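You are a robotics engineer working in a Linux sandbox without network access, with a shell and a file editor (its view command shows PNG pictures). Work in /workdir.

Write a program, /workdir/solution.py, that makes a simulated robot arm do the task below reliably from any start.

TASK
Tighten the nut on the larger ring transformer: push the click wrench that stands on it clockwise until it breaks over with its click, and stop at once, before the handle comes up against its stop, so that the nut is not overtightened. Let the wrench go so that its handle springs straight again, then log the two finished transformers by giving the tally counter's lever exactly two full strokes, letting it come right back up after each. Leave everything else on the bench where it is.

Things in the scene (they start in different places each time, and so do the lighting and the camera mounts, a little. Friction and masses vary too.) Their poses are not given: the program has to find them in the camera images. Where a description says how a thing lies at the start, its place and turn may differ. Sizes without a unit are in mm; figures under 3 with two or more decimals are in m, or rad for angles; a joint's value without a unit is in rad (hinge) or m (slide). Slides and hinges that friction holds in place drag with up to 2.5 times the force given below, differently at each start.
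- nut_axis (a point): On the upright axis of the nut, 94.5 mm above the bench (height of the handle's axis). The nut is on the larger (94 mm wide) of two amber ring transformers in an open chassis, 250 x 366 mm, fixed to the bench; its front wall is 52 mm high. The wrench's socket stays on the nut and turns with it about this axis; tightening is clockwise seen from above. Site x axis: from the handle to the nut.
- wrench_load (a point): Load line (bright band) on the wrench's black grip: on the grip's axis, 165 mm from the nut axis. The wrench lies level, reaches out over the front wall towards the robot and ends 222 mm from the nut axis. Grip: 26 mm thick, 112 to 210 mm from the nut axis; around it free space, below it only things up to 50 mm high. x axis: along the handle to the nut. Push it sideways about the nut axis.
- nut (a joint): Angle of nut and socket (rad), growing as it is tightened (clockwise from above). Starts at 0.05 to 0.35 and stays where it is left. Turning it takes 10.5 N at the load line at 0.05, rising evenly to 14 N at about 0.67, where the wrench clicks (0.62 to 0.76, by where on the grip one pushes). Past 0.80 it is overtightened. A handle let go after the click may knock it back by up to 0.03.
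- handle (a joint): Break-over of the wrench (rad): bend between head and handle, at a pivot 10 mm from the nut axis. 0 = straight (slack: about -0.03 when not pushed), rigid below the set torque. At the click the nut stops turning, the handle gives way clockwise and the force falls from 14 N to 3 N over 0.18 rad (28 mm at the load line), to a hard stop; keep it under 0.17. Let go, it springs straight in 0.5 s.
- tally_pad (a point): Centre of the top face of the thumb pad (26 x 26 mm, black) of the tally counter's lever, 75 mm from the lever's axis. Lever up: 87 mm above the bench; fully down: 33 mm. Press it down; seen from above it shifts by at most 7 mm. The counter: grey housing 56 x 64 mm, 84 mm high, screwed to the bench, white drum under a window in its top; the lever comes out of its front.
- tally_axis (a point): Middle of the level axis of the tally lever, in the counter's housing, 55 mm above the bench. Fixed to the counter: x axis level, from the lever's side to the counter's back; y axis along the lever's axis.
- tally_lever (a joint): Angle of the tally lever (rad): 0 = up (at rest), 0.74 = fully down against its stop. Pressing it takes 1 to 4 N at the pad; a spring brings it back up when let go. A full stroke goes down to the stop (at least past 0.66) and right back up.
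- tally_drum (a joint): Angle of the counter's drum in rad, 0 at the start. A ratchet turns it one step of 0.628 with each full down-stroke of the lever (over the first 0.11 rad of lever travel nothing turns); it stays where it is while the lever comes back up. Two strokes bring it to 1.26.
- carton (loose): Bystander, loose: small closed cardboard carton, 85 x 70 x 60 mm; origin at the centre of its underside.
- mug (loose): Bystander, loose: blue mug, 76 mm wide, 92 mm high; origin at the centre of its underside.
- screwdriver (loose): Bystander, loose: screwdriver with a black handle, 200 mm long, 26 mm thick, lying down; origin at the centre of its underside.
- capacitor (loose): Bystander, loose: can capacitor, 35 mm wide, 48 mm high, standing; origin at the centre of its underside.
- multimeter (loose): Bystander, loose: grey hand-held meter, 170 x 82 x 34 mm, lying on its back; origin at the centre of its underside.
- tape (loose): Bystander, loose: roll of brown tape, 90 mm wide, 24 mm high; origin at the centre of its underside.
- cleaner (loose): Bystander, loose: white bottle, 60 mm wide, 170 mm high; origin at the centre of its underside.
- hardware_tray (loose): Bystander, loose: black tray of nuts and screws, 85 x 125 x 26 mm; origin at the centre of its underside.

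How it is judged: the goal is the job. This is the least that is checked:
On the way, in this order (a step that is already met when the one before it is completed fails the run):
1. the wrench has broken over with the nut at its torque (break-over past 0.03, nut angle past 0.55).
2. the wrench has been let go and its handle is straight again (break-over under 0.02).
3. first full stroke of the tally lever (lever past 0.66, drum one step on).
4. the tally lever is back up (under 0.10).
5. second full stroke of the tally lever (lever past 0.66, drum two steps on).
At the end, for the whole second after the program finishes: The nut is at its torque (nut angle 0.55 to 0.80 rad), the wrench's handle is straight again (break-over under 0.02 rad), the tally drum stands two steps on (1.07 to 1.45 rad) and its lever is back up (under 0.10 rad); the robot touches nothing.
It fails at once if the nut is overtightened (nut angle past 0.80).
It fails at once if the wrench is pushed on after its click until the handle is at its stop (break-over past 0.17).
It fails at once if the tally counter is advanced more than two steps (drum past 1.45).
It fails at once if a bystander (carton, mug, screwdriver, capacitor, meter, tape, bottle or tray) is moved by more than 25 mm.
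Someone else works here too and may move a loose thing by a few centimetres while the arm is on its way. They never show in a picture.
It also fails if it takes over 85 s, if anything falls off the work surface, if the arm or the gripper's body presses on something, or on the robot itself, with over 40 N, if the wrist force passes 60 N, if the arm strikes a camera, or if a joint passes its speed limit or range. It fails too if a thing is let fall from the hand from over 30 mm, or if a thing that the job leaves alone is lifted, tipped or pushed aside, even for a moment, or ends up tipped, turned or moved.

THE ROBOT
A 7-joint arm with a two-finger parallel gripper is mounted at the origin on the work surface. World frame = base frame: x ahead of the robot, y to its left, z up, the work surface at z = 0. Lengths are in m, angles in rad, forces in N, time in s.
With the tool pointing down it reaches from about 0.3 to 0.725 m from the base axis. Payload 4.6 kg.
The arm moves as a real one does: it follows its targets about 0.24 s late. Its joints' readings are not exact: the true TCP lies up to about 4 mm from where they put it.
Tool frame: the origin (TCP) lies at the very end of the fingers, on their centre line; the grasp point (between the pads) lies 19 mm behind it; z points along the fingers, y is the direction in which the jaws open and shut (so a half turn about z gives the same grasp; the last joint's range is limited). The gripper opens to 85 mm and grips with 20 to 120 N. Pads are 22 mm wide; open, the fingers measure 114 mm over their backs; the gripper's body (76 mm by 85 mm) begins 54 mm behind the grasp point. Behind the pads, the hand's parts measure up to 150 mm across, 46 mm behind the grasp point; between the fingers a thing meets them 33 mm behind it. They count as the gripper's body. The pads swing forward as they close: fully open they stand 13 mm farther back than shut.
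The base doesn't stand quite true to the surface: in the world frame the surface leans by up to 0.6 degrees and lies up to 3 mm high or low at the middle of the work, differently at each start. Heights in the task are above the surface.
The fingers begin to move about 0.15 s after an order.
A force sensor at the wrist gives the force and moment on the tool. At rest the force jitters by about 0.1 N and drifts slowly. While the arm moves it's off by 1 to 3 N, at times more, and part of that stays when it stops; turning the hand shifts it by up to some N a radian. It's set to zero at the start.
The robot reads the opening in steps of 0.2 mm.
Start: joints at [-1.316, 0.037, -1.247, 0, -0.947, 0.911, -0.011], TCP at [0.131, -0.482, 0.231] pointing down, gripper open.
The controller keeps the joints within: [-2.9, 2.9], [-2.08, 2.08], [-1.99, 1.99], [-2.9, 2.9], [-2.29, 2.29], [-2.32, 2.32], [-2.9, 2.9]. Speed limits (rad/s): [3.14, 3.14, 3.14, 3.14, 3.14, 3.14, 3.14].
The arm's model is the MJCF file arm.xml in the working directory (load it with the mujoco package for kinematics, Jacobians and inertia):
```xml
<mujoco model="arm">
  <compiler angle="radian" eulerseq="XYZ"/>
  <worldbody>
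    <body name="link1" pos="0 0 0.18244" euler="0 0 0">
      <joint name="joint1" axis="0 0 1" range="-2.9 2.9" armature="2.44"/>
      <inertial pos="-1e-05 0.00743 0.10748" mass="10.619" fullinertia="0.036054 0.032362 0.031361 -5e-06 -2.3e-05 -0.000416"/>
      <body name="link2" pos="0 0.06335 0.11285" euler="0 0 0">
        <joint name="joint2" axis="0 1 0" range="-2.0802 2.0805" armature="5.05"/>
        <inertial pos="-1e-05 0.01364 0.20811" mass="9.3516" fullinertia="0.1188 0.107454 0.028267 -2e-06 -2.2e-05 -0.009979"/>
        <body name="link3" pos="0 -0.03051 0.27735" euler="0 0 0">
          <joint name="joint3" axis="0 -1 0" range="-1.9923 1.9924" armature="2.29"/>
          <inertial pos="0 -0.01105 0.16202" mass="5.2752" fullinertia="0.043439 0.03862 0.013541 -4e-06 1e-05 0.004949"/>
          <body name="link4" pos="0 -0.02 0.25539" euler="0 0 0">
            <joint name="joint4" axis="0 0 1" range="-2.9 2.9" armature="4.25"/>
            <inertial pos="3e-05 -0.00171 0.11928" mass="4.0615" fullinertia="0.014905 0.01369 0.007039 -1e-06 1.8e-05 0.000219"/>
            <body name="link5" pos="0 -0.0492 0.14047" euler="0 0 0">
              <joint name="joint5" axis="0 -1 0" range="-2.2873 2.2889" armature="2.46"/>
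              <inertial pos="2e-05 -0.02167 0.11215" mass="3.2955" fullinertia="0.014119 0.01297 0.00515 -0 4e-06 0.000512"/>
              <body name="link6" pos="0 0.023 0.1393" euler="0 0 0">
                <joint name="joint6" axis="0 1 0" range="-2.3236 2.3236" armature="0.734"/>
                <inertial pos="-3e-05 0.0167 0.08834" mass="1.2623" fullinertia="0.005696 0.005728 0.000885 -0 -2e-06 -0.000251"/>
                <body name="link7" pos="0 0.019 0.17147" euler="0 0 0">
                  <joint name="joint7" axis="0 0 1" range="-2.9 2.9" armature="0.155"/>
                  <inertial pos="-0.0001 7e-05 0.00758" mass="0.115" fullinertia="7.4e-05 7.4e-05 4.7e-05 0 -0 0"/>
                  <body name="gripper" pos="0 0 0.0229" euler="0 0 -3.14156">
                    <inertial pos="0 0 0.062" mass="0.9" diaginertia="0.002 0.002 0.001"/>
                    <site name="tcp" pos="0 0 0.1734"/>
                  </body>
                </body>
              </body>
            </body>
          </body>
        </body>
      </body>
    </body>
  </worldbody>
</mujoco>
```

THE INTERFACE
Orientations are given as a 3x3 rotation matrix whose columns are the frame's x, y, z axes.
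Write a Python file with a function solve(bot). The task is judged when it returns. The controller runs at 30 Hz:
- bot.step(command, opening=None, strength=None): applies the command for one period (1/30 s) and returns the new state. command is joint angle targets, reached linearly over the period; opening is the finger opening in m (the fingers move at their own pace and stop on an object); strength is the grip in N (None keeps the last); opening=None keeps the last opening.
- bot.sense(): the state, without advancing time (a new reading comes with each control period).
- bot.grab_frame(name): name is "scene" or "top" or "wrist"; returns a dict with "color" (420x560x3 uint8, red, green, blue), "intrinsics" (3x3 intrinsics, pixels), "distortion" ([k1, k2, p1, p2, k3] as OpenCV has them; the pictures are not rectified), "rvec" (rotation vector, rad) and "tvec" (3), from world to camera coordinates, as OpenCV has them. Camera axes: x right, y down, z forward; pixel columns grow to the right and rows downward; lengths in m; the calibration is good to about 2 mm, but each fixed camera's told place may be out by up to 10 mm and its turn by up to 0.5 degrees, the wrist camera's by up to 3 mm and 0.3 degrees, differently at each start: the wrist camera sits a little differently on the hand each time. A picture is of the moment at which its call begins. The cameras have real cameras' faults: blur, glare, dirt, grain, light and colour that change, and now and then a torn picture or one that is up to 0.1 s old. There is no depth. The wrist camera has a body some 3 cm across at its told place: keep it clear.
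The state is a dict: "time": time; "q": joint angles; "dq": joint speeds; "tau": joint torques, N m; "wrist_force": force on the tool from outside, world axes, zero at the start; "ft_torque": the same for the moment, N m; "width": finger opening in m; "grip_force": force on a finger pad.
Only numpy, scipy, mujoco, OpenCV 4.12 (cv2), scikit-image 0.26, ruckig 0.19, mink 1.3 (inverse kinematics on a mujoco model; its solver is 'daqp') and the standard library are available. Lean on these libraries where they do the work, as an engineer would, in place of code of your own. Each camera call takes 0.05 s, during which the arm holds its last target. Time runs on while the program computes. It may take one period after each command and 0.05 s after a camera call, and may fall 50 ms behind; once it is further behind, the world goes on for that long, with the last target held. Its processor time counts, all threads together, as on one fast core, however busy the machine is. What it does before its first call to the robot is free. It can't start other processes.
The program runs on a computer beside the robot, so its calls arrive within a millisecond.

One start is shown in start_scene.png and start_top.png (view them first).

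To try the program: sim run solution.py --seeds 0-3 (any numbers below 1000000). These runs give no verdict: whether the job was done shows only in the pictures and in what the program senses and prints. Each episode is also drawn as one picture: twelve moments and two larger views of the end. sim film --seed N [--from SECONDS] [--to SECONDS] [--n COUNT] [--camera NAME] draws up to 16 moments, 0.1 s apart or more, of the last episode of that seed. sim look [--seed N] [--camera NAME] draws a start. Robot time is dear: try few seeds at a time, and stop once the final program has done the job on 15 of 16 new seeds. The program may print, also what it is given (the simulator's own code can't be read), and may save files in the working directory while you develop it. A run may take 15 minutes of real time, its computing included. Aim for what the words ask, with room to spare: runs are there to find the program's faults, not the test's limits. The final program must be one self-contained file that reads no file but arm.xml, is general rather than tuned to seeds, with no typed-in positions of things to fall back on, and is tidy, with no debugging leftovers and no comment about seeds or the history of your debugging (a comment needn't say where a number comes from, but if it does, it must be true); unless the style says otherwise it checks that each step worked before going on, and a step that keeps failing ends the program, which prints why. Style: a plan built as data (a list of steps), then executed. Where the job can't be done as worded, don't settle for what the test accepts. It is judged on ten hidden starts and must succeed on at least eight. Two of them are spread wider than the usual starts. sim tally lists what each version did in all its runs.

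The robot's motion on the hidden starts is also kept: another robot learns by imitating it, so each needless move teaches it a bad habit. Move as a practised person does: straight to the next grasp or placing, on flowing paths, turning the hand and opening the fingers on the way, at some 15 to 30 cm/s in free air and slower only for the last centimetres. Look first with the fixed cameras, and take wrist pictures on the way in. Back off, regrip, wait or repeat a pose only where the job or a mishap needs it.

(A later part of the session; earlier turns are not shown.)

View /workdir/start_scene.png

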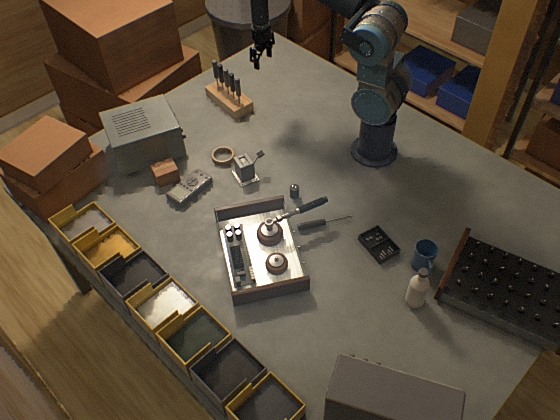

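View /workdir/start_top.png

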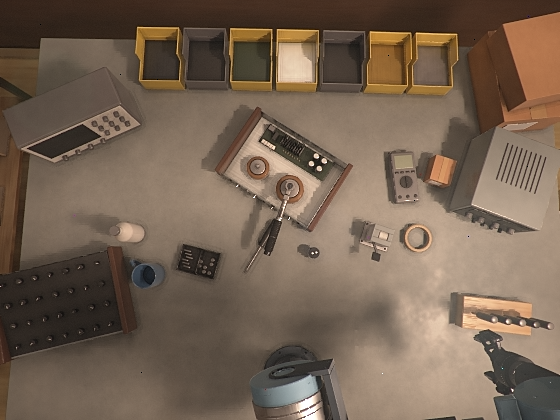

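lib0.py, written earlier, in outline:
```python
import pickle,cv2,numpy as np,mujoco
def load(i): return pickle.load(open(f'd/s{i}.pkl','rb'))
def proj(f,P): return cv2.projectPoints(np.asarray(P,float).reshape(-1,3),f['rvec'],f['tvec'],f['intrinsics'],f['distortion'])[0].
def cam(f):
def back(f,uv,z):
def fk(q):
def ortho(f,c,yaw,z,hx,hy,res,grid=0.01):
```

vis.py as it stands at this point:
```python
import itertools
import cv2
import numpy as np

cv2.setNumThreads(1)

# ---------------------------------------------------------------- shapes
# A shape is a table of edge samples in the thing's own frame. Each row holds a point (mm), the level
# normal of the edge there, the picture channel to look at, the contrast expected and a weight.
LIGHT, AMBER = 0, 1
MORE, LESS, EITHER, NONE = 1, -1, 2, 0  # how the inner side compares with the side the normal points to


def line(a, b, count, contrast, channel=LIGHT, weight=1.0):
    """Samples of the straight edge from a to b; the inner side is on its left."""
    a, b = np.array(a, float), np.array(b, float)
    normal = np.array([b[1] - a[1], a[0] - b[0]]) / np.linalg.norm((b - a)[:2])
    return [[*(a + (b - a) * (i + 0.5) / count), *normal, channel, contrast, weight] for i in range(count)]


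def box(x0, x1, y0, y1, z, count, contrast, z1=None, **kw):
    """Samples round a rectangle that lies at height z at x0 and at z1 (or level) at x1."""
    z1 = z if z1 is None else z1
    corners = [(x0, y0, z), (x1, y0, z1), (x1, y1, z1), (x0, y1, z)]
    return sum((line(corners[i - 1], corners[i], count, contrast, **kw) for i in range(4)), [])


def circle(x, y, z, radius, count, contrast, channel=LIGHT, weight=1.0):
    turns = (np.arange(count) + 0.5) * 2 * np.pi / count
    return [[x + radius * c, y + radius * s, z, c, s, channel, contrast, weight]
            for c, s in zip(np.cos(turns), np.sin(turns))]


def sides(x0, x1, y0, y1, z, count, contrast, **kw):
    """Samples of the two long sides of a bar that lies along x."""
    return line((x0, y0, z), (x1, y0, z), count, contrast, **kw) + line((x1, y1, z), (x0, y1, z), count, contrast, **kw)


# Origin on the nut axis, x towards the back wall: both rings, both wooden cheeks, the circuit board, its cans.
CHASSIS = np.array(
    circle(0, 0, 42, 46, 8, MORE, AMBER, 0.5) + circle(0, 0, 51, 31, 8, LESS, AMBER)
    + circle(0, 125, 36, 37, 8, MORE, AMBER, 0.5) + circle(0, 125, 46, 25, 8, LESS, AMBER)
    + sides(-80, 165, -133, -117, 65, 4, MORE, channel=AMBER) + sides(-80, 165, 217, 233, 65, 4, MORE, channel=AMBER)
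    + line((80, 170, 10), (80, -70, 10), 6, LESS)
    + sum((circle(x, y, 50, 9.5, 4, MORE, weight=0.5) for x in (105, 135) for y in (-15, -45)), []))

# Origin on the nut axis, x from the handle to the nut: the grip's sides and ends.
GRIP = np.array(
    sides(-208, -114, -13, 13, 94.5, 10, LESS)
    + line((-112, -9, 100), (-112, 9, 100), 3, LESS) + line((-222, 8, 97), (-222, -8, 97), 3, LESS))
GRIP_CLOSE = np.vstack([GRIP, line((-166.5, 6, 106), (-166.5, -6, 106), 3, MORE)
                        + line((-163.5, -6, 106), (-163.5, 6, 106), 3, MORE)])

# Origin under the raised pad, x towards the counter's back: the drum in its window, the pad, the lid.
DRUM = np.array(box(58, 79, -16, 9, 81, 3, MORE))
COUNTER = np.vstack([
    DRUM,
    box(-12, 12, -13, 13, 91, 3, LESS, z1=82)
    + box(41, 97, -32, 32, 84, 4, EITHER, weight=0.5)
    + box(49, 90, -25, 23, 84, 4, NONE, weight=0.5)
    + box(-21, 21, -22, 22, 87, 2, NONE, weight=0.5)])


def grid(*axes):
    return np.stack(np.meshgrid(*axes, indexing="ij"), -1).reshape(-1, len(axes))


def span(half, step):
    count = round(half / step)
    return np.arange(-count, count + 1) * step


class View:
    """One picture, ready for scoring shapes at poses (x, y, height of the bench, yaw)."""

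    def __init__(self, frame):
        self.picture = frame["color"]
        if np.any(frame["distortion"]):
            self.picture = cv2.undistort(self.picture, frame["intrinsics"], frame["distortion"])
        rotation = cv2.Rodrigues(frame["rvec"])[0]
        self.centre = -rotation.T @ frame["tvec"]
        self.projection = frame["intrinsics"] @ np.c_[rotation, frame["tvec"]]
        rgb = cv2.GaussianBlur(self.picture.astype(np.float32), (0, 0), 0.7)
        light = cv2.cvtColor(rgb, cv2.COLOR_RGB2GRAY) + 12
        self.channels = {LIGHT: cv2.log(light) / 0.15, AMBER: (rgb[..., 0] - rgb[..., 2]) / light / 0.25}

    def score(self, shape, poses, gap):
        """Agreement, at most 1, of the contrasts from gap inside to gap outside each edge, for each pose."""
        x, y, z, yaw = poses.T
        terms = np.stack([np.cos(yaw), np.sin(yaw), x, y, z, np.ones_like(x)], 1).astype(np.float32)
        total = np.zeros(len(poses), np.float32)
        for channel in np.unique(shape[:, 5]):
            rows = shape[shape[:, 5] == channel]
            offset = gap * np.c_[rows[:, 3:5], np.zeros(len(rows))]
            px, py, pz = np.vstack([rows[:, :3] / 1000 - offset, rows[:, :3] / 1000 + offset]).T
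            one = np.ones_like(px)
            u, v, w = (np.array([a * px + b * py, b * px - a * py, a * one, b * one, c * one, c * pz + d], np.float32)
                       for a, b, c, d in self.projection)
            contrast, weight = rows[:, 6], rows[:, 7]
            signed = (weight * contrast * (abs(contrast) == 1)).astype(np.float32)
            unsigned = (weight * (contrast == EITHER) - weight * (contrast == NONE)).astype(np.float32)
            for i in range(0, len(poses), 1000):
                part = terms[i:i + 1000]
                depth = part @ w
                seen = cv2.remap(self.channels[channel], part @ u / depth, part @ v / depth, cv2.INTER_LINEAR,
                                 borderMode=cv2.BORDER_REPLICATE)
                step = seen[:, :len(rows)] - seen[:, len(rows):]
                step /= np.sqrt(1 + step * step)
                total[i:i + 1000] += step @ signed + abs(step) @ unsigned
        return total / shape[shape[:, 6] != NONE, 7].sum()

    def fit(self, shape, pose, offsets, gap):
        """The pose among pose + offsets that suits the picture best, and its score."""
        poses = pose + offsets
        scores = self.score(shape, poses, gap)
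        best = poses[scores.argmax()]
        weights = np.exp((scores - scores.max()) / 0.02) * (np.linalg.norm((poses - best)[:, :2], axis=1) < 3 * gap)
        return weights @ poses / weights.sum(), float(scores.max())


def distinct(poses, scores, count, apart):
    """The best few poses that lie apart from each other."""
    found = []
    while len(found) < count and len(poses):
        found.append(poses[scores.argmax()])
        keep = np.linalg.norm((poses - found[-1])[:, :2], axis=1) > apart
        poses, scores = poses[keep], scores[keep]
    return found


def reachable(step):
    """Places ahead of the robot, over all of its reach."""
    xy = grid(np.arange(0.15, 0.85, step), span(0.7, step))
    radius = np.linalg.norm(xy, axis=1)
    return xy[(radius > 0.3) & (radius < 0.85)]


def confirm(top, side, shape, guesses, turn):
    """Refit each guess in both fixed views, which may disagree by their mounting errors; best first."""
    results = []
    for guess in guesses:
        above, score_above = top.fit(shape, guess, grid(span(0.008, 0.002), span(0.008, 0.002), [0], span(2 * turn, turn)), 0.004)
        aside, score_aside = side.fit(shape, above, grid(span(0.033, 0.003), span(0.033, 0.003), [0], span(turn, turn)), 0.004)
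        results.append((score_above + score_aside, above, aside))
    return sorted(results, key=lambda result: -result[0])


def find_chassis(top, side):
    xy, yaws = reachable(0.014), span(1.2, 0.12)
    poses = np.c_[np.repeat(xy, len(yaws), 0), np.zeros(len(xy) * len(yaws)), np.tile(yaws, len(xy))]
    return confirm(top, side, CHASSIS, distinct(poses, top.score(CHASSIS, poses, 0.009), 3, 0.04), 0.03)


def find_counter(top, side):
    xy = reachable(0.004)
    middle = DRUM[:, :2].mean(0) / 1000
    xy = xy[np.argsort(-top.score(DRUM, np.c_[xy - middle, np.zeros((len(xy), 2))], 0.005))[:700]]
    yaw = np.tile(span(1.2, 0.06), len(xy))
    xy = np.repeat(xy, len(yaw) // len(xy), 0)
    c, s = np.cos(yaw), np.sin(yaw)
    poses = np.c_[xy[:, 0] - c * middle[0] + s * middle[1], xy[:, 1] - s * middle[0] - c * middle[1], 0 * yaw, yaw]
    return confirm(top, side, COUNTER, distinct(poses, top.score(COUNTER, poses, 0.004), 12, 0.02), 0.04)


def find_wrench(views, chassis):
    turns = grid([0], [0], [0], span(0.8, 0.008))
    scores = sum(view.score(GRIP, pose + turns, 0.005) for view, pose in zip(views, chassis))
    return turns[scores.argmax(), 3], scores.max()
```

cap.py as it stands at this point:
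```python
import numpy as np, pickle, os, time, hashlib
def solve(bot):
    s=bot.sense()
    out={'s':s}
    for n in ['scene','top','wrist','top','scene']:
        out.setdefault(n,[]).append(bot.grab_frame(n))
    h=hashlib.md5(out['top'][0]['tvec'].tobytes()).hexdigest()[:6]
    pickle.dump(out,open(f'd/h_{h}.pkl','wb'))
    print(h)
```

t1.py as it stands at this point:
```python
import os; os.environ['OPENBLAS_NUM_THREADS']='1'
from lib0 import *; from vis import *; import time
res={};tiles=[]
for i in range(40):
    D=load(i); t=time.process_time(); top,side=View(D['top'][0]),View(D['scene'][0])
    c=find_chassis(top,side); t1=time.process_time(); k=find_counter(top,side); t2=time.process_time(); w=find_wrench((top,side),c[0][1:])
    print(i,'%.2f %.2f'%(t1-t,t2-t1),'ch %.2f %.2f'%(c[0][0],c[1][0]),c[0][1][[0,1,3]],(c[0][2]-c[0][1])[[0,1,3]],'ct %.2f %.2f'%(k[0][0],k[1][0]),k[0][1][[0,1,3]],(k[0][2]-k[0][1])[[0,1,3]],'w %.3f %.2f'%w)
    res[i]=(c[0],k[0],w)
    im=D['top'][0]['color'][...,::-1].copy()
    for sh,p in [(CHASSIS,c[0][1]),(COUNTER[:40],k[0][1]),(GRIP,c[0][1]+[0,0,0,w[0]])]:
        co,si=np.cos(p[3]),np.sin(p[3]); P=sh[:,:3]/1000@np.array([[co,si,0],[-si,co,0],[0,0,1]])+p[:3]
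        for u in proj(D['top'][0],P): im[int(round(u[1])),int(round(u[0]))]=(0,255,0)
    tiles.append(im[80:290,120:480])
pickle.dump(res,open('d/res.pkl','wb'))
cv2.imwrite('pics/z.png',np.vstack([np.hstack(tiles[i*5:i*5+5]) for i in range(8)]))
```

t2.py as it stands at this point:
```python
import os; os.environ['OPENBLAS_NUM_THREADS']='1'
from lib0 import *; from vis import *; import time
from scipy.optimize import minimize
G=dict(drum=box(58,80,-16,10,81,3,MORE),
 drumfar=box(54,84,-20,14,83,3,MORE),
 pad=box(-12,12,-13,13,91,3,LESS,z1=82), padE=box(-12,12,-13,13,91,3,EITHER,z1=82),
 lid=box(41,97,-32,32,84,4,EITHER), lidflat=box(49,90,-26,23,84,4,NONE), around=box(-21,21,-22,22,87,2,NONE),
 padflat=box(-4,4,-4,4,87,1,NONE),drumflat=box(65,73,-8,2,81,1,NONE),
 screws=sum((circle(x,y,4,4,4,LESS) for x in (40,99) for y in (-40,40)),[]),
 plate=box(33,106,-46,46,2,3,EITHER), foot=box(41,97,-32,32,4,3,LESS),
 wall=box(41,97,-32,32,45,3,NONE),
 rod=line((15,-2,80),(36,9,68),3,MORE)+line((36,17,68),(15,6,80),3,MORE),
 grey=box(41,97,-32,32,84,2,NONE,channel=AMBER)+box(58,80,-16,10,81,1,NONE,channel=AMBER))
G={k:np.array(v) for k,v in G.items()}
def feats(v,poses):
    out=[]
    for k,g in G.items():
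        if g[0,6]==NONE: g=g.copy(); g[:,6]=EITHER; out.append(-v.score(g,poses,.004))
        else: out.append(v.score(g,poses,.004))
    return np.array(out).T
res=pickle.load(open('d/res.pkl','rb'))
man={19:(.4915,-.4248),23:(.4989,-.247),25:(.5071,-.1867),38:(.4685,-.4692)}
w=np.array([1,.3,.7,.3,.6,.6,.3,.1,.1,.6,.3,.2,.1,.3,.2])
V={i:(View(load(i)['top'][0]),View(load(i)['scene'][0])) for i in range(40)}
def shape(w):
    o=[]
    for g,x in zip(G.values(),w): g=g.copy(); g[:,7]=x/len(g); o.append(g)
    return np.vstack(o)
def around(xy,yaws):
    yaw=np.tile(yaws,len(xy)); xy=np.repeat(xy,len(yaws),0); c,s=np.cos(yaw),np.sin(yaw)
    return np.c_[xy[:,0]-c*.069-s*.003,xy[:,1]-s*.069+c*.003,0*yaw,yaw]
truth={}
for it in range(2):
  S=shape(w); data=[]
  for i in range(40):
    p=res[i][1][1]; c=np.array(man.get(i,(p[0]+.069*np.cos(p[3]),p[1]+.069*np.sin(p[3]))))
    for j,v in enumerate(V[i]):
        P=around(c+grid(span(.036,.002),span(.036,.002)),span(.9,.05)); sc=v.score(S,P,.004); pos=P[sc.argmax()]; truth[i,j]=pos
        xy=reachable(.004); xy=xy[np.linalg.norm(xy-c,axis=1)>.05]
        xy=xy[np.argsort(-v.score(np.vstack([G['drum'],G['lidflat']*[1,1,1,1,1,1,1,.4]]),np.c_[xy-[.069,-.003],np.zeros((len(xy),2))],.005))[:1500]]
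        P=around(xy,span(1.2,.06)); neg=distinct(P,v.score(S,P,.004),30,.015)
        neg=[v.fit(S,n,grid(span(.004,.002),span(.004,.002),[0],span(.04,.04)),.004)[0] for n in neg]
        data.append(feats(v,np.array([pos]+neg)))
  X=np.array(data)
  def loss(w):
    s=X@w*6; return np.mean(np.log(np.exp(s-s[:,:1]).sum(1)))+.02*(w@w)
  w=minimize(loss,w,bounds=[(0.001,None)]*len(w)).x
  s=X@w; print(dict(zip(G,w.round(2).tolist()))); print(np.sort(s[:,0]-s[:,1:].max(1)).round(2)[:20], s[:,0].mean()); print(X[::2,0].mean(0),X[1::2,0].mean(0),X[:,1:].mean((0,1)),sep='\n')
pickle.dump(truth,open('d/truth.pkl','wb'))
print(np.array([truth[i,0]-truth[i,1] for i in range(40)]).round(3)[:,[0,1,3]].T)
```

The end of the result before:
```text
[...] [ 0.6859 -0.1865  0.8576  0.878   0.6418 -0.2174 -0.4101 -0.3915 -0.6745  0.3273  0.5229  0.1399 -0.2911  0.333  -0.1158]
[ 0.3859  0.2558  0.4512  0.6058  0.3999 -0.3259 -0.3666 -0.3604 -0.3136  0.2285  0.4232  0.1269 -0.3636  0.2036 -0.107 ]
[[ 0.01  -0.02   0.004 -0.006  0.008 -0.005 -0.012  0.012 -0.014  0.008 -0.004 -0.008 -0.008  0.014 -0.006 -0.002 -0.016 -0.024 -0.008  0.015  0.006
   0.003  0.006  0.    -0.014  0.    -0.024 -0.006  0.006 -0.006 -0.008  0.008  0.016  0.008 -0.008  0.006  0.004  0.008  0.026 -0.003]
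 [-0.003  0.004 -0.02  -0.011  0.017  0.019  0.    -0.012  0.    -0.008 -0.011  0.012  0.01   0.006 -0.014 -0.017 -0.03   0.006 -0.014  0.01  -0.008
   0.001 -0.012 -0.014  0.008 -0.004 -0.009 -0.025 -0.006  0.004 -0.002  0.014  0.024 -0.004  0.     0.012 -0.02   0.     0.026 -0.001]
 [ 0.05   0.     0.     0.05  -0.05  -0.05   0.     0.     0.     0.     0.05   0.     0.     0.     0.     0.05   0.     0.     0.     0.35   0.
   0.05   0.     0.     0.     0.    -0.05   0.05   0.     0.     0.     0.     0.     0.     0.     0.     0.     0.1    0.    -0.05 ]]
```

```bash
cd /workdir; cat > solution.py <<'E'
"""Tighten the transformer's nut to the wrench's click, then give the tally counter two strokes.

The shut fingers do both jobs. Things are found by matching small edge models, first in the two fixed cameras
and then in wrist pictures taken on the way in. The click and the lever's stop are felt with the force sensor.
A pose is (x, y, z, yaw); a thing's pose has the height of the bench under it as its z.
"""
from collections import deque, namedtuple

import cv2
import mink
import mujoco
import numpy as np
import ruckig

PERIOD = 1 / 30
TIME_LIMIT = 75.0
FORCE_LIMIT = 35.0
GRIP_STRENGTH = 100.0
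FREE_SPEED = 0.28
TRAVEL_HEIGHT = 0.18

LOAD_RADIUS = 0.165
PUSH_HEIGHT = 0.079          # fingertips below the grip's axis, well above whatever lies under it
TOUCH_OFFSET = 0.020         # from the grip's axis to the TCP when a finger's back touches the grip
STAND_OFF = 0.012
SQUARE_NUT_ANGLE = 0.40      # nut angle when the wrench stands square to the chassis' front wall
CLICK_ANGLE = 0.67
CLICK_DROP = 2.5

PRESS_POINT = -0.072         # along the counter's x: under the fingertips both with the lever up and down
PAD_UP, PAD_DOWN = 0.091, 0.037  # heights of the tilted pad's upper edge, which the fingertips meet
STOP_FORCE = 8.0


class StepFailed(Exception):
    """A step did not work, but may be tried again."""


class Abort(Exception):
    """Going on, or trying again, could do harm."""


# ---------------------------------------------------------------------------------------------------- shapes
# A shape is a table of edge samples in the thing's own frame. Each row holds a point (mm), the edge's level
# normal there, the picture channel to look at, the contrast expected and a weight.
LIGHT, AMBER = 0, 1
MORE, LESS, EITHER, NONE = 1, -1, 2, 0  # how the inner side compares with the side that the normal points to


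def line(a, b, count):
    """Samples of the straight edge from a to b, with the inner side on its left."""
    a, b = np.array(a, float), np.array(b, float)
    normal = np.array([b[1] - a[1], a[0] - b[0]]) / np.linalg.norm((b - a)[:2])
    return [[*(a + (b - a) * (i + 0.5) / count), *normal] for i in range(count)]


def box(x0, x1, y0, y1, z, count, rise=0):
    """Samples round a rectangle whose middle lies at height z and which rises from x0 to x1."""
    corners = [(x0, y0, z - rise / 2), (x1, y0, z + rise / 2), (x1, y1, z + rise / 2), (x0, y1, z - rise / 2)]
    return [row for i in range(4) for row in line(corners[i - 1], corners[i], count)]


def bar(x0, x1, y0, y1, z, count):
    """Samples of the two long sides of a bar that lies along x."""
    return line((x0, y0, z), (x1, y0, z), count) + line((x1, y1, z), (x0, y1, z), count)


def discs(xs, ys, z, radius, count):
    turns = (np.arange(count) + 0.5) * 2 * np.pi / count
    return [[x + radius * c, y + radius * s, z, c, s]
            for x in xs for y in ys for c, s in zip(np.cos(turns), np.sin(turns))]


def make_shape(*parts):
    """Join parts (samples, channel, contrast, weight of the whole part) into one table."""
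    return np.array([[*row, channel, contrast, weight / len(rows)]
                     for rows, channel, contrast, weight in parts for row in rows])


# Origin on the nut axis, x towards the back wall.
CHASSIS = make_shape(
    (discs([0], [0], 42, 46, 8) + discs([0], [125], 36, 37, 8), AMBER, MORE, 1),      # rings, outer edges
    (discs([0], [0], 51, 31, 8) + discs([0], [125], 46, 25, 8), AMBER, LESS, 2),      # their washers
    (bar(-80, 165, -133, -117, 65, 4) + bar(-80, 165, 217, 233, 65, 4), AMBER, MORE, 2),  # wooden cheeks
    (line((80, 170, 10), (80, -70, 10), 6), LIGHT, LESS, 0.7),                        # circuit board
    (discs([105, 135], [-15, -45], 50, 9.5, 4), LIGHT, MORE, 1))                      # its four cans

# Origin under the load line, x from the handle to the nut.
GRIP_PARTS = [
    (bar(-43, 51, -13, 13, 94.5, 10), LIGHT, LESS, 3),                                # sides
    (line((53, -9, 101), (53, 9, 101), 3) + line((-57, 7, 98), (-57, -7, 98), 3), LIGHT, LESS, 1)]  # ends
GRIP = make_shape(*GRIP_PARTS)
GRIP_CLOSE = make_shape(
    *GRIP_PARTS,
    (line((-1.3, 6, 106), (-1.3, -6, 106), 3) + line((1.3, -6, 106), (1.3, 6, 106), 3), LIGHT, MORE, 1))  # band

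# Origin under the middle of the housing, x towards its back; the lever is up.
LID_PARTS = [
    (box(-11, 11, -16, 10, 81, 3), LIGHT, MORE, 1),                                   # drum
    (box(-20, 21, -26, 23, 84, 4), LIGHT, NONE, 1.2)]                                 # plain lid round it
PAD = box(-81, -57, -13, 13, 86.5, 3, rise=-9)
LID = make_shape(*LID_PARTS)
COUNTER = make_shape(
    *LID_PARTS,
    (PAD, LIGHT, LESS, 0.45),
    (PAD, LIGHT, EITHER, 0.8),                                                        # glare can turn it pale
    (box(-73, -65, -4, 4, 87, 1), LIGHT, NONE, 0.35),                                 # pad's plain face
    (box(-90, -48, -22, 22, 87, 2), LIGHT, NONE, 0.5),                                # free space round it
    (line((-54, -2, 80), (-33, 9, 68), 3) + line((-33, 17, 68), (-54, 6, 80), 3), LIGHT, MORE, 0.35),  # lever
    (box(-28, 28, -32, 32, 84, 4), LIGHT, EITHER, 0.9),                               # lid's outline
    (box(-28, 28, -32, 32, 84, 2), AMBER, NONE, 0.35),                                # grey on grey
    (box(-28, 28, -32, 32, 45, 3), LIGHT, NONE, 0.5),                                 # plain walls
    (box(-28, 28, -32, 32, 4, 3), LIGHT, LESS, 0.4),                                  # their foot
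    (box(-36, 37, -46, 46, 2, 3), LIGHT, EITHER, 0.45),                               # base plate
    (discs([-29, 30], [-40, 40], 4, 4, 4), LIGHT, LESS, 0.8))                         # its screws
COUNTER_CLOSE = make_shape(
    (box(-81.5, -56.5, -13, 13, 85.5, 5, rise=-9), LIGHT, LESS, 2),                   # pad's dark rim
    (box(-12, 12, -17, 13, 84, 4), LIGHT, LESS, 1),                                   # window's dark rim
    (box(-28, 28, -32, 32, 84, 5), LIGHT, EITHER, 1))                                 # lid's outline


# ---------------------------------------------------------------------------------------------------- vision
def span(half, step):
    count = round(half / step)
    return np.arange(-count, count + 1) * step


def offsets(xy=(0,), z=(0,), yaw=(0,)):
    return np.stack(np.meshgrid(xy, xy, z, yaw, indexing="ij"), -1).reshape(-1, 4)


def shifted(pose, x=0.0, y=0.0, z=0.0):
    """The pose moved along its own axes."""
    c, s = np.cos(pose[3]), np.sin(pose[3])
    return pose + [c * x - s * y, s * x + c * y, z, 0]


def swung(pose, centre, angle):
    """The pose turned anticlockwise about an upright axis through centre."""
    c, s = np.cos(angle), np.sin(angle)
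    x, y = pose[:2] - centre[:2]
    return np.array([centre[0] + c * x - s * y, centre[1] + s * x + c * y, pose[2], pose[3] + angle])


def apart(a, b):
    return np.linalg.norm((a - b)[..., :2], axis=-1)


class View:
    """One picture, made ready for scoring shapes."""

    def __init__(self, frame):
        picture = frame["color"]
        if np.any(frame["distortion"]):
            picture = cv2.undistort(picture, frame["intrinsics"], frame["distortion"])
        self.projection = frame["intrinsics"] @ np.c_[cv2.Rodrigues(frame["rvec"])[0], frame["tvec"]]
        rgb = cv2.GaussianBlur(picture.astype(np.float32), (0, 0), 0.7)
        light = cv2.cvtColor(rgb, cv2.COLOR_RGB2GRAY) + 12
        self.channels = {LIGHT: cv2.log(light) / 0.15, AMBER: (rgb[..., 0] - rgb[..., 2]) / light / 0.25}

    def score(self, shape, poses, gap):
        """For each pose, how well (at most 1) the contrasts from gap inside to gap outside the edges agree."""
        x, y, z, yaw = poses.T
        terms = np.stack([np.cos(yaw), np.sin(yaw), x, y, z, np.ones_like(x)], 1).astype(np.float32)
        total = np.zeros(len(poses), np.float32)
        for channel in np.unique(shape[:, 5]):
            rows = shape[shape[:, 5] == channel]
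            points, across = rows[:, :3] / 1000, gap * np.c_[rows[:, 3:5], np.zeros(len(rows))]
            px, py, pz = np.vstack([points - across, points + across]).T
            one = np.ones_like(px)
            # Homogeneous pixel coordinates are linear in the terms of a pose.
            u, v, w = (np.array([a * px + b * py, b * px - a * py, a * one, b * one, c * one, c * pz + d], np.float32)
                       for a, b, c, d in self.projection)
            contrast, weight = rows[:, 6], rows[:, 7]
            signed = (weight * contrast * (abs(contrast) == 1)).astype(np.float32)
            unsigned = (weight * (contrast == EITHER) - weight * (contrast == NONE)).astype(np.float32)
            for i in range(0, len(poses), 500):
                batch = terms[i:i + 500]
                depth = batch @ w
                seen = cv2.remap(self.channels[channel], batch @ u / depth, batch @ v / depth, cv2.INTER_LINEAR,
                                 borderMode=cv2.BORDER_REPLICATE)
                step = seen[:, :len(rows)] - seen[:, len(rows):]
                step /= np.sqrt(1 + step * step)
                total[i:i + 500] += step @ signed + abs(step) @ unsigned
        return total / shape[shape[:, 6] != NONE, 7].sum()

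    def fit(self, shape, poses, gap):
        """The middle of the best-scoring cluster of poses, and its score."""
        scores = self.score(shape, poses, gap)
        weights = np.exp((scores - scores.max()) / 0.02) * (apart(poses, poses[scores.argmax()]) < 3 * gap)
        return weights @ poses / weights.sum(), float(scores.max())

    def guesses(self, shape, places, yaw_step, gap, count):
        """The best few poses, apart from each other, over these places and all turns that face the robot."""
        poses = (places[:, None] + offsets(yaw=span(1.2, yaw_step))).reshape(-1, 4)
        scores = self.score(shape, poses, gap)
        found = []
        for _ in range(count):
            found.append(poses[scores.argmax()])
            scores[apart(poses, found[-1]) < 0.025] = -np.inf
        return found


def places_in_reach(step):
    places = offsets(xy=span(0.85, step))
    radius = apart(places, 0)
    return places[(places[:, 0] > 0.2) & (radius > 0.3) & (radius < 0.85)]


def confirm(shape, guess, view, other):
    """Refit a guess in its own view and in the other, which may disagree by the cameras' mounting errors."""
    here, score_here = view.fit(shape, guess + offsets(span(0.008, 0.002), yaw=span(0.08, 0.02)), 0.004)
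    there, _ = other.fit(shape, here + offsets(span(0.039, 0.003), yaw=span(0.04, 0.04)), 0.004)
    there, score_there = other.fit(shape, there + offsets(span(0.003, 0.0015), yaw=span(0.04, 0.02)), 0.004)
    return (score_here + score_there) / 2, {view: here, other: there}


def find_wrench(top, side):
    """The poses of the chassis and of the grip, and the score of each."""
    guesses = top.guesses(CHASSIS, places_in_reach(0.014), 0.12, 0.009, 3)
    chassis_score, poses = max((confirm(CHASSIS, guess, top, side) for guess in guesses), key=lambda fit: fit[0])
    turns = span(0.8, 0.008)
    scores = np.mean([view.score(GRIP, np.array([shifted(pose + [0, 0, 0, turn], -LOAD_RADIUS) for turn in turns]),
                                 0.005) for view, pose in poses.items()], 0)
    chassis = (poses[top] + poses[side]) / 2
    grip = shifted(chassis + [0, 0, 0, turns[scores.argmax()]], -LOAD_RADIUS)
    return chassis, grip, chassis_score, scores.max()


def find_counter(top, side):
    """The counter's pose and its score. Either view may propose it, as glare can hide it in one."""
    places, fits = places_in_reach(0.004), []
    for view, other in (top, side), (side, top):
        likely = places[np.argsort(-view.score(LID, places, 0.005))[:400]]
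        fits += [confirm(COUNTER, guess, view, other) for guess in view.guesses(COUNTER, likely, 0.08, 0.004, 3)]
    score, poses = max(fits, key=lambda fit: fit[0])
    return (poses[top] + poses[side]) / 2, score


def fit_close(view, outline, detail, guess):
    """A thing's pose in a wrist picture, from a guess that may be some centimetres out, and its score."""
    pose, _ = view.fit(outline, guess + offsets(span(0.028, 0.004), yaw=span(0.14, 0.07)), 0.004)
    pose, _ = view.fit(detail, pose + offsets(span(0.0045, 0.0015), span(0.012, 0.006), span(0.05, 0.025)), 0.002)
    return view.fit(detail, pose + offsets(span(0.0014, 0.0007), span(0.006, 0.002), span(0.02, 0.01)), 0.0012)


# ---------------------------------------------------------------------------------------------------- motion
class Glide:
    """A straight, jerk-limited change of pose. Glides that overlap in time add up to a flowing path."""

    def __init__(self, change, start, speed, acceleration):
        self.change, self.start = change, start
        self.length = max(np.linalg.norm(change[:3]), 0.2 * abs(change[3]), 1e-6)
        request = ruckig.InputParameter(1)
        request.target_position = [self.length]
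        request.max_velocity, request.max_acceleration, request.max_jerk = [speed], [acceleration], [8 * acceleration]
        self.profile = ruckig.Trajectory(1)
        ruckig.Ruckig(1).calculate(request, self.profile)
        self.duration = self.profile.duration

    def left(self, time):
        done = self.profile.at_time(float(np.clip(time - self.start, 0, self.duration)))[0][0]
        return self.change * (1 - done / self.length)


class Arm:
    """Keeps the hand pointing down with its fingers shut, and leads it to self.goal along the current glides."""

    def __init__(self, bot):
        self.bot = bot
        self.model = mujoco.MjModel.from_xml_path("arm.xml")
        self.data = mujoco.MjData(self.model)
        self.ik = mink.Configuration(self.model)
        self.hand_task = mink.FrameTask("tcp", "site", position_cost=1.0, orientation_cost=0.5, lm_damping=1e-3)
        self.posture_task = mink.PostureTask(self.model, cost=np.array([0, 1, 1, 5, 1, 1, 0]) * 0.005)
        self.limits = [mink.ConfigurationLimit(self.model, min_distance_from_limits=0.05)]
        self.forces = deque(maxlen=30)
        self.glides = []
        self.read(bot.sense())
        self.ik.update(self.q)
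        self.posture_task.set_target(self.q)
        self.goal = self.pose.copy()

    def read(self, state):
        self.time, self.q = state["time"], state["q"]
        self.data.qpos[:] = self.q
        mujoco.mj_kinematics(self.model, self.data)
        tcp = self.data.site("tcp")
        self.pose = np.array([*tcp.xpos, np.arctan2(tcp.xmat[3], tcp.xmat[0])])
        self.forces.append(state["wrist_force"])

    def force(self, count):
        """The mean of the last few readings."""
        return np.mean(list(self.forces)[-count:], 0)

    def target(self, time):
        return self.goal - sum(glide.left(time) for glide in self.glides)

    def time_left(self):
        return max((glide.start + glide.duration - self.time for glide in self.glides), default=0.0)

    def glide(self, change, speed=FREE_SPEED, acceleration=0.8, delay=0.0):
        glide = Glide(np.array(change, float), self.time + delay, speed, acceleration)
        self.glides.append(glide)
        self.goal = self.goal + glide.change
        return glide

    def glide_to_height(self, z, speed, **timing):
        return self.glide([0, 0, z - self.goal[2], 0], speed, **timing)

    def glide_over(self, pose, **timing):
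        return self.glide((pose - self.goal) * [1, 1, 0, 1], **timing)

    def halt(self):
        """Drop all glides and keep the present target."""
        self.goal, self.glides = self.target(self.time), []

    def tick(self, guarded=True):
        self.time = self.bot.sense()["time"]
        self.glides = [glide for glide in self.glides if glide.start + glide.duration > self.time]
        *position, yaw = self.target(self.time + PERIOD)
        down = mink.SO3.from_z_radians(yaw) @ mink.SO3.from_x_radians(np.pi)
        self.hand_task.set_target(mink.SE3.from_rotation_and_translation(down, np.array(position)))
        for _ in range(2):
            change = mink.solve_ik(self.ik, [self.hand_task, self.posture_task], 1.0, "daqp", 1e-6, limits=self.limits)
            self.ik.integrate_inplace(change, 1.0)
        self.read(self.bot.step(self.ik.q, 0.0, GRIP_STRENGTH))
        if guarded and np.linalg.norm(self.force(2)) > FORCE_LIMIT:
            raise Abort("the hand met an unexpected force")
        if guarded and self.time > TIME_LIMIT:
            raise Abort("time is running out")

    def run(self, until_left=0.0):
        while self.time_left() > until_left:
            self.tick()

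    def look(self, camera):
        return View(self.bot.grab_frame(camera))


# ---------------------------------------------------------------------------------------------------- steps
class Job:
    """The steps of the plan, and what they have learnt about the bench."""

    def __init__(self, arm):
        self.arm = arm
        self.chassis = self.grip = self.counter = self.stop_height = None

    def survey(self):
        top, side = self.arm.look("top"), self.arm.look("scene")
        self.chassis, self.grip, chassis_score, grip_score = find_wrench(top, side)
        self.counter, counter_score = find_counter(top, side)
        self.arm.tick()
        print('DBG survey', chassis_score, grip_score, counter_score, self.chassis, self.grip, self.counter)
        for name, score, least in (("chassis", chassis_score, 0.4), ("wrench", grip_score, 0.5),
                                   ("counter", counter_score, 0.2)):
            if score < least:
                raise StepFailed(f"the fixed cameras do not show the {name} (score {score:.2f})")

    def close_in(self, thing, outline, detail, hover):
        """Fly to hover(thing) and return the thing's pose as soon as wrist pictures on the way agree on it."""
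        arm = self.arm
        across = arm.glide_over(hover(thing))
        arm.glide_to_height(hover(thing)[2], 0.12, delay=max(across.duration - 0.55, 0))
        deadline, fits = arm.time + arm.time_left() + 2.0, []
        while apart(arm.pose, thing) > 0.12 and arm.time < deadline:
            arm.tick()
        while arm.time < deadline:
            pose, score = fit_close(arm.look("wrist"), outline, detail, thing)
            print('DBG close', round(arm.time,2), round(arm.time_left(),2), arm.pose.round(4), pose.round(4), round(score,2))
            if score > 0.45:
                if any(apart(hover(pose), hover(fit)) < 0.003 and abs(pose[2] - fit[2]) < 0.005 for fit in fits):
                    arm.glide_over(hover(pose))
                    return pose
                fits.append(pose)
            for _ in range(3):
                arm.tick()
        raise StepFailed("the wrist pictures do not show it where the fixed cameras did")

    def reach_grip(self):
        def beside(grip):
            return shifted(grip, y=-TOUCH_OFFSET - STAND_OFF, z=0.125)

        self.arm.glide_to_height(TRAVEL_HEIGHT, 0.04, delay=0.5)
        self.grip = self.close_in(self.grip, GRIP, GRIP_CLOSE, beside)
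        self.arm.glide_to_height(self.grip[2] + PUSH_HEIGHT, 0.12, delay=max(self.arm.time_left() - 0.27, 0))
        self.arm.run(until_left=0.1)

    def push_to_click(self):
        arm = self.arm
        nut = shifted(self.grip, LOAD_RADIUS)
        rest = arm.force(10)
        peak = speed = 0.0
        while True:
            touched = shifted(arm.pose, y=TOUCH_OFFSET)
            angle = SQUARE_NUT_ANGLE + self.chassis[3] - np.arctan2(*(nut - touched)[1::-1])
            push = (arm.force(4) - rest) @ [np.sin(arm.pose[3]), -np.cos(arm.pose[3]), 0]
            peak = max(peak, push)
            print('DBG push %.2f %.3f %.2f' % (arm.time, angle, push))
            if angle > 0.55 and peak - push > CLICK_DROP:
                return
            if angle > CLICK_ANGLE + 0.15:
                raise Abort("no click was felt")
            speed += np.clip((0.05 if angle < 0.5 else 0.03) - speed, -0.004, 0.008)
            arm.goal = swung(arm.goal, nut, -speed * PERIOD / LOAD_RADIUS)
            arm.tick()

    def let_go(self):
        arm = self.arm
        arm.glide(shifted(arm.goal, y=-0.04) - arm.goal, 0.1)
        arm.glide_to_height(TRAVEL_HEIGHT, 0.2, delay=0.3)
        arm.run(until_left=0.5)

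    def reach_pad(self):
        def above(counter):
            return shifted(counter, PRESS_POINT, z=PAD_UP + 0.025)

        self.counter = self.close_in(self.counter, COUNTER, COUNTER_CLOSE, above)
        self.arm.run(until_left=0.27)

    def press(self):
        arm = self.arm
        rest = arm.force(10)[2]
        stop = self.counter[2] + PAD_DOWN
        arm.glide_to_height(stop + 0.008, 0.1)
        arm.run(until_left=0.2)
        while arm.force(2)[2] - rest < STOP_FORCE:
            if arm.pose[2] < stop - 0.012:
                raise Abort("the lever's stop was not felt")
            arm.goal = arm.goal - [0, 0, 0.02 * PERIOD, 0]
            arm.tick()
        print('DBG stop', arm.time, arm.pose[2] - stop, arm.goal[2] - stop)

    def release(self, clearance):
        arm = self.arm
        arm.glide_to_height(self.counter[2] + PAD_UP + clearance, 0.15)
        arm.run()
        while arm.goal[2] - arm.pose[2] > 0.006:
            arm.tick()
        arm.look("wrist")


Step = namedtuple("Step", "name action arguments tries", defaults=((), 1))

PLAN = [
    Step("find the wrench and the counter", Job.survey, tries=4),
    Step("bring the fingers beside the grip", Job.reach_grip),
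    Step("push the wrench until it clicks", Job.push_to_click),
    Step("let the wrench go", Job.let_go),
    Step("bring the fingers over the thumb pad", Job.reach_pad),
    Step("press the lever, first stroke", Job.press),
    Step("let the lever up", Job.release, (0.012,)),
    Step("press the lever, second stroke", Job.press),
    Step("let the lever up and clear it", Job.release, (0.06,)),
]


def attempt(job, step):
    for tries_left in reversed(range(step.tries)):
        try:
            return step.action(job, *step.arguments)
        except StepFailed as failure:
            if not tries_left:
                raise
            print(f"Trying again to {step.name}: {failure}.")


def solve(bot):
    cv2.setNumThreads(1)
    job = Job(Arm(bot))
    for step in PLAN:
        try:
            attempt(job, step)
        except (StepFailed, Abort) as failure:
            print(f"Stopped: could not {step.name}: {failure}.")
            return
    print("Done: the nut is tightened to the click and two strokes are logged.")
E
cat > wrap.txt <<'E'

_solve=solve
def solve(bot):
    import pickle,hashlib,builtins
    L={'steps':[],'frames':[],'dbg':[]}
    class B:
        def sense(s): return bot.sense()
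        def step(s,q,*a):
            r=bot.step(q,*a); L['steps'].append((np.array(q),r)); return r
        def grab_frame(s,n):
            st=bot.sense(); f=bot.grab_frame(n); L['frames'].append((n,st,f)); return f
    global print,attempt
    def print(*a):
        t=' '.join(map(str,a)); L['dbg'].append(t)
        if not t.startswith('DBG push'): builtins.print(t)
    att=attempt; L['marks']=[]
    def attempt(job,step):
        L['marks'].append((step.name,bot.sense()['time'])); r=att(job,step); L['job']={k:v for k,v in vars(job).items() if k!='arm'}; return r
    try: _solve(B())
    finally:
        h=hashlib.md5(L['frames'][0][2]['tvec'].tobytes()).hexdigest()[:6]
        pickle.dump(L,open(f'd/h_{h}.pkl','wb')); builtins.print('LOG',h)
E
cat > go.sh <<'E'
cat solution.py wrap.txt > dev.py; sim run dev.py --seeds $1 > o.txt; cat o.txt
python - <<'P'
import re,os
for s,h in re.findall(r'seed (\d+): .*?LOG (\w+)',open('o.txt').read(),re.S): os.rename(f'd/h_{h}.pkl',f'd/r{s}.pkl')
P
E
cat > t1.py <<'E'
import os; os.environ['OPENBLAS_NUM_THREADS']='1'
from lib0 import *; from solution import *; import time
cv2.setNumThreads(1)
T=pickle.load(open('d/truth.pkl','rb'))
for i in range(40):
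    D=load(i); o=[]
    for j in range(2):
        t=time.process_time(); top,side=View(D['top'][j]),View(D['scene'][j])
        c,g,s1,s2=find_wrench(top,side); k,s3=find_counter(top,side); t=time.process_time()-t
        o.append('%.2fs %.2f %.2f %.2f w %.3f err %.3f %.2f'%(t,s1,s2,s3,g[3]-c[3],apart(shifted(k,-.069),(T[i,0]+T[i,1])/2),k[3]-T[i,0][3]))
    print(i,*o,sep=' | ')
for s in (4,14):
    log,fr=pickle.load(open(f'd/ex1_{s}.pkl','rb')); D=load(s); top,side=View(D['top'][0]),View(D['scene'][0])
    c,g,s1,s2=find_wrench(top,side); k,s3=find_counter(top,side); print(k,g)
    for j in range(4): t=time.process_time(); print(fit_close(View(fr[j]),COUNTER,COUNTER_CLOSE,k),time.process_time()-t)
    for j in (4,5,8): print(fit_close(View(fr[j]),GRIP,GRIP_CLOSE,g))
E
python t1.py
```

```text
0 | 0.17s 0.60 0.91 0.49 w 0.104 err 0.002 -0.04 | 0.16s 0.60 0.91 0.48 w 0.104 err 0.002 -0.04
1 | 0.15s 0.67 0.97 0.53 w 0.240 err 0.001 -0.00 | 0.16s 0.67 0.97 0.53 w 0.240 err 0.001 -0.00
2 | 0.17s 0.68 0.95 0.51 w 0.168 err 0.001 -0.00 | 0.16s 0.68 0.94 0.49 w 0.168 err 0.001 -0.01
3 | 0.16s 0.72 0.96 0.50 w 0.312 err 0.000 -0.04 | 0.16s 0.72 0.96 0.49 w 0.312 err 0.000 -0.04
4 | 0.16s 0.69 0.89 0.40 w 0.136 err 0.001 0.02 | 0.16s 0.69 0.89 0.41 w 0.136 err 0.001 0.02
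5 | 0.16s 0.66 0.79 0.52 w 0.344 err 0.002 0.02 | 0.17s 0.66 0.78 0.53 w 0.352 err 0.002 0.02
6 | 0.16s 0.72 0.92 0.40 w 0.056 err 0.001 0.02 | 0.16s 0.73 0.94 0.41 w 0.056 err 0.001 0.02
7 | 0.16s 0.66 0.98 0.46 w 0.256 err 0.001 0.01 | 0.16s 0.67 0.98 0.47 w 0.256 err 0.001 0.01
8 | 0.16s 0.65 0.90 0.45 w 0.088 err 0.000 0.00 | 0.16s 0.65 0.90 0.44 w 0.088 err 0.000 0.00
9 | 0.17s 0.70 0.93 0.46 w 0.104 err 0.001 -0.00 | 0.17s 0.68 0.94 0.48 w 0.112 err 0.001 -0.01
10 | 0.17s 0.72 0.89 0.45 w 0.184 err 0.001 -0.03 | 0.17s 0.72 0.89 0.45 w 0.184 err 0.001 -0.03
11 | 0.17s 0.56 0.96 0.44 w 0.280 err 0.000 0.02 | 0.18s 0.56 0.96 0.45 w 0.280 err 0.000 0.02
12 | 0.17s 0.70 0.88 0.41 w 0.152 err 0.000 -0.01 | 0.17s 0.70 0.88 0.41 w 0.152 err 0.000 -0.00
13 | 0.16s 0.64 0.96 0.53 w 0.176 err 0.000 0.00 | 0.17s 0.64 0.96 0.51 w 0.176 err 0.000 0.00
14 | 0.17s 0.70 0.98 0.46 w 0.136 err 0.000 0.00 | 0.17s 0.69 0.98 0.44 w 0.136 err 0.000 0.00
15 | 0.17s 0.69 0.90 0.50 w 0.144 err 0.000 -0.03 | 0.18s 0.70 0.90 0.50 w 0.144 err 0.000 -0.03
16 | 0.18s 0.65 0.87 0.41 w 0.144 err 0.001 -0.00 | 0.18s 0.66 0.86 0.41 w 0.144 err 0.001 -0.01
17 | 0.17s 0.71 0.94 0.47 w 0.264 err 0.002 -0.02 | 0.17s 0.71 0.94 0.47 w 0.264 err 0.002 -0.01
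18 | 0.18s 0.71 0.76 0.48 w 0.312 err 0.000 0.00 | 0.18s 0.71 0.76 0.48 w 0.312 err 0.000 0.00
19 | 0.18s 0.72 0.95 0.38 w 0.256 err 0.000 -0.34 | 0.18s 0.72 0.96 0.38 w 0.256 err 0.000 -0.34
20 | 0.18s 0.67 0.98 0.45 w 0.216 err 0.000 -0.01 | 0.17s 0.66 0.98 0.44 w 0.216 err 0.001 -0.02
21 | 0.18s 0.60 0.82 0.45 w 0.144 err 0.001 -0.03 | 0.18s 0.60 0.83 0.45 w 0.144 err 0.001 -0.03
22 | 0.18s 0.76 0.74 0.50 w 0.208 err 0.001 -0.00 | 0.18s 0.76 0.73 0.50 w 0.208 err 0.000 0.00
23 | 0.18s 0.73 0.98 0.41 w 0.136 err 0.000 -0.00 | 0.18s 0.73 0.98 0.40 w 0.136 err 0.000 -0.00
24 | 0.18s 0.68 0.89 0.55 w 0.256 err 0.001 -0.03 | 0.17s 0.68 0.89 0.56 w 0.256 err 0.001 -0.02
25 | 0.17s 0.70 0.95 0.39 w 0.264 err 0.002 -0.03 | 0.17s 0.70 0.96 0.39 w 0.248 err 0.002 -0.03
26 | 0.18s 0.71 0.81 0.53 w 0.072 err 0.000 0.03 | 0.18s 0.71 0.79 0.52 w 0.104 err 0.001 0.03
27 | 0.17s 0.77 0.97 0.22 w 0.056 err 0.851 0.48 | 0.17s 0.77 0.97 0.22 w 0.056 err 0.851 0.48
28 | 0.18s 0.68 0.97 0.54 w 0.320 err 0.000 -0.00 | 0.18s 0.69 0.97 0.53 w 0.320 err 0.001 0.00
29 | 0.18s 0.60 0.78 0.51 w 0.288 err 0.000 -0.00 | 0.17s 0.60 0.78 0.52 w 0.288 err 0.000 -0.00
30 | 0.18s 0.72 0.95 0.49 w 0.080 err 0.000 -0.00 | 0.18s 0.71 0.95 0.50 w 0.080 err 0.000 -0.00
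31 | 0.18s 0.65 0.87 0.41 w 0.136 err 0.001 0.01 | 0.18s 0.66 0.83 0.43 w 0.128 err 0.002 0.01
32 | 0.18s 0.57 0.92 0.50 w 0.200 err 0.001 0.01 | 0.18s 0.57 0.92 0.50 w 0.200 err 0.001 0.01
33 | 0.18s 0.71 0.93 0.47 w 0.168 err 0.002 0.01 | 0.18s 0.71 0.93 0.48 w 0.168 err 0.002 0.01
34 | 0.18s 0.74 0.86 0.43 w 0.176 err 0.000 -0.01 | 0.18s 0.74 0.87 0.43 w 0.184 err 0.000 -0.01
35 | 0.18s 0.69 0.98 0.47 w 0.312 err 0.001 0.01 | 0.18s 0.69 0.98 0.48 w 0.312 err 0.001 0.01
36 | 0.18s 0.65 0.88 0.44 w 0.144 err 0.002 -0.01 | 0.17s 0.65 0.88 0.44 w 0.144 err 0.001 -0.01
37 | 0.18s 0.71 0.89 0.50 w 0.232 err 0.000 -0.04 | 0.18s 0.71 0.89 0.49 w 0.240 err 0.001 -0.04
38 | 0.18s 0.66 0.95 0.45 w 0.072 err 0.000 -0.00 | 0.17s 0.65 0.95 0.45 w 0.072 err 0.000 -0.00
39 | 0.18s 0.68 0.80 0.46 w 0.152 err 0.002 0.00 | 0.17s 0.68 0.80 0.47 w 0.152 err 0.002 -0.00
[ 0.4852 -0.1264  0.     -0.0313] [ 0.4367  0.1617  0.     -0.2135]
(array([ 0.4992, -0.121 , -0.0019, -0.011 ]), 0.8071566224098206) 0.00498613999999975
(array([ 0.4997, -0.122 , -0.0021, -0.0237]), 0.8419943451881409) 0.005133329999999603
(array([ 0.4987, -0.1304, -0.0038, -0.1466]), 0.5687071084976196) 0.005230709999999306
(array([ 0.4995, -0.1275, -0.0046, -0.0888]), 0.6085913777351379) 0.004889300000000318
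(array([ 0.4465,  0.1611,  0.0037, -0.1795]), 0.9920154571533203)
(array([ 0.4468,  0.161 ,  0.0036, -0.1836]), 0.9916990280151368)
(array([ 0.4531,  0.1589,  0.0011, -0.2577]), 0.7802400588989258)
[ 0.5029 -0.3461  0.      0.0022] [ 0.4654 -0.0217  0.      0.38  ]
(array([ 0.4986, -0.3598,  0.0012,  0.0006]), 0.7462312579154968) 0.004826869999998706
(array([ 0.4991, -0.3599,  0.0014, -0.0205]), 0.7600822448730469) 0.004377070000000316
(array([ 0.4988, -0.3599,  0.0008, -0.0203]), 0.8383857011795044) 0.004708410000000995
(array([ 0.4762, -0.3415, -0.007 ,  0.1253]), 0.3710702657699585) 0.005159640000000465
(array([ 0.4619, -0.0339,  0.0013,  0.3965]), 0.9903141021728515)
(array([ 0.4623, -0.0338,  0.0032,  0.3996]), 0.9886940002441407)
(array([ 0.4627, -0.034 ,  0.0036,  0.4015]), 0.9846179962158204)
```

```bash
cd /workdir; python - <<'E'
s=open('solution.py').read()
s=s.replace('''        likely = places[np.argsort(-view.score(LID, places, 0.005))[:400]]
''','''        lid = np.max([view.score(LID, places + turn, 0.004) for turn in offsets(yaw=(-0.55, 0, 0.55))], 0)
        likely = places[np.argsort(-lid)[:800]]
''').replace("likely, 0.08, 0.004, 3)","likely, 0.08, 0.004, 4)")
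a=s.index("    pose, _ = view.fit(outline, guess"); b=s.index("\n\n# ----",a)
s=s[:a]+'''    fits = []
    for shape, gap in (outline, 0.004), (detail, 0.002):
        pose, _ = view.fit(shape, guess + offsets(span(0.028, gap), yaw=span(0.12, 0.04)), gap)
        pose, _ = view.fit(detail, pose + offsets(span(0.0045, 0.0015), span(0.012, 0.006), span(0.05, 0.025)), 0.002)
        fits.append(view.fit(detail, pose + offsets(span(0.0014, 0.0007), span(0.006, 0.002), span(0.02, 0.01)), 0.0012))
    return max(fits, key=lambda fit: fit[1])
'''+s[b:]
open('solution.py','w').write(s)
E
python t1.py | sed -n '20p;28p;41,$p'; bash go.sh 14
```

```text
19 | 0.30s 0.72 0.95 0.38 w 0.256 err 0.000 -0.34 | 0.30s 0.72 0.96 0.38 w 0.256 err 0.000 -0.34
27 | 0.30s 0.77 0.97 0.43 w 0.056 err 0.001 -0.01 | 0.30s 0.77 0.97 0.43 w 0.056 err 0.001 -0.02
[ 0.4852 -0.1264  0.     -0.0313] [ 0.4367  0.1617  0.     -0.2135]
(array([ 0.4992, -0.1209, -0.0022, -0.0103]), 0.8093603849411011) 0.010902970000000067
(array([ 0.4997, -0.1219, -0.0021, -0.0236]), 0.8443924784660339) 0.010962790000000666
(array([ 0.4995, -0.1218, -0.0023, -0.0234]), 0.8022300004959106) 0.01116780999999989
(array([ 0.4998, -0.1231, -0.0027, -0.0247]), 0.7675946950912476) 0.011280470000002651
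(array([ 0.4465,  0.1612,  0.0034, -0.1782]), 0.9924217224121094)
(array([ 0.4469,  0.161 ,  0.0036, -0.1806]), 0.9917715072631836)
(array([ 0.4531,  0.159 ,  0.0005, -0.2499]), 0.7835274696350097)
[ 0.5029 -0.3461  0.      0.0022] [ 0.4654 -0.0217  0.      0.38  ]
(array([ 0.4983, -0.3592, -0.0005,  0.0022]), 0.7513689994812012) 0.009819770000000005
(array([ 0.4992, -0.3598,  0.0017, -0.0204]), 0.7646541595458984) 0.010007710000000003
(array([ 0.499 , -0.3598,  0.0017, -0.0209]), 0.8382211327552795) 0.01027678000000165
(array([ 0.4995, -0.359 ,  0.0016, -0.0208]), 0.7765488624572754) 0.01030864999999892
(array([ 0.4619, -0.0339,  0.0012,  0.3975]), 0.9905054092407226)
(array([ 0.4623, -0.0338,  0.0032,  0.3996]), 0.9889213562011718)
(array([ 0.4628, -0.034 ,  0.0039,  0.3997]), 0.9853565216064453)
seed 14: ran (11.04 s, 0.28 s of it while the program computed)
  peaks (forces smoothed over 0.04 s; joint_speed as a share of its limit): {'wrist_N': 50.98, 'joint_speed': 0.23}
  printed:
    DBG survey 0.7017690032275754 0.984301269054413 0.4501440224138278 [0.61897207 0.03938676 0.         0.24753871] [ 0.46595994 -0.02235696  0.          0.38353871] [ 0.50318833 -0.34604621  0.          0.00847087]
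    DBG close 2.51 0.53 [ 0.4182 -0.1276  0.1815  0.0915] [ 0.463  -0.0363  0.0086  0.3948] 0.89
    DBG close 2.66 0.38 [ 0.4423 -0.0976  0.1759  0.2087] [ 0.4628 -0.0347  0.0036  0.4095] 0.99
    DBG close 7.67 0.6 [ 0.4349 -0.2525  0.1807 -0.0423] [ 0.4989 -0.3599  0.001  -0.043 ] 0.74
    DBG close 7.83 0.45 [ 0.4339 -0.2908  0.176  -0.0223] [ 0.4992 -0.3604  0.001  -0.0381] 0.73
    DBG stop 9.6417 -0.003945257384362334 -0.009333333333333395
    Stopped: could not let the lever up: the hand met an unexpected force.
    LOG 4c0a62
seed 14 drawn, picture: /workdir/pics/film_43_14.png
1 run
```

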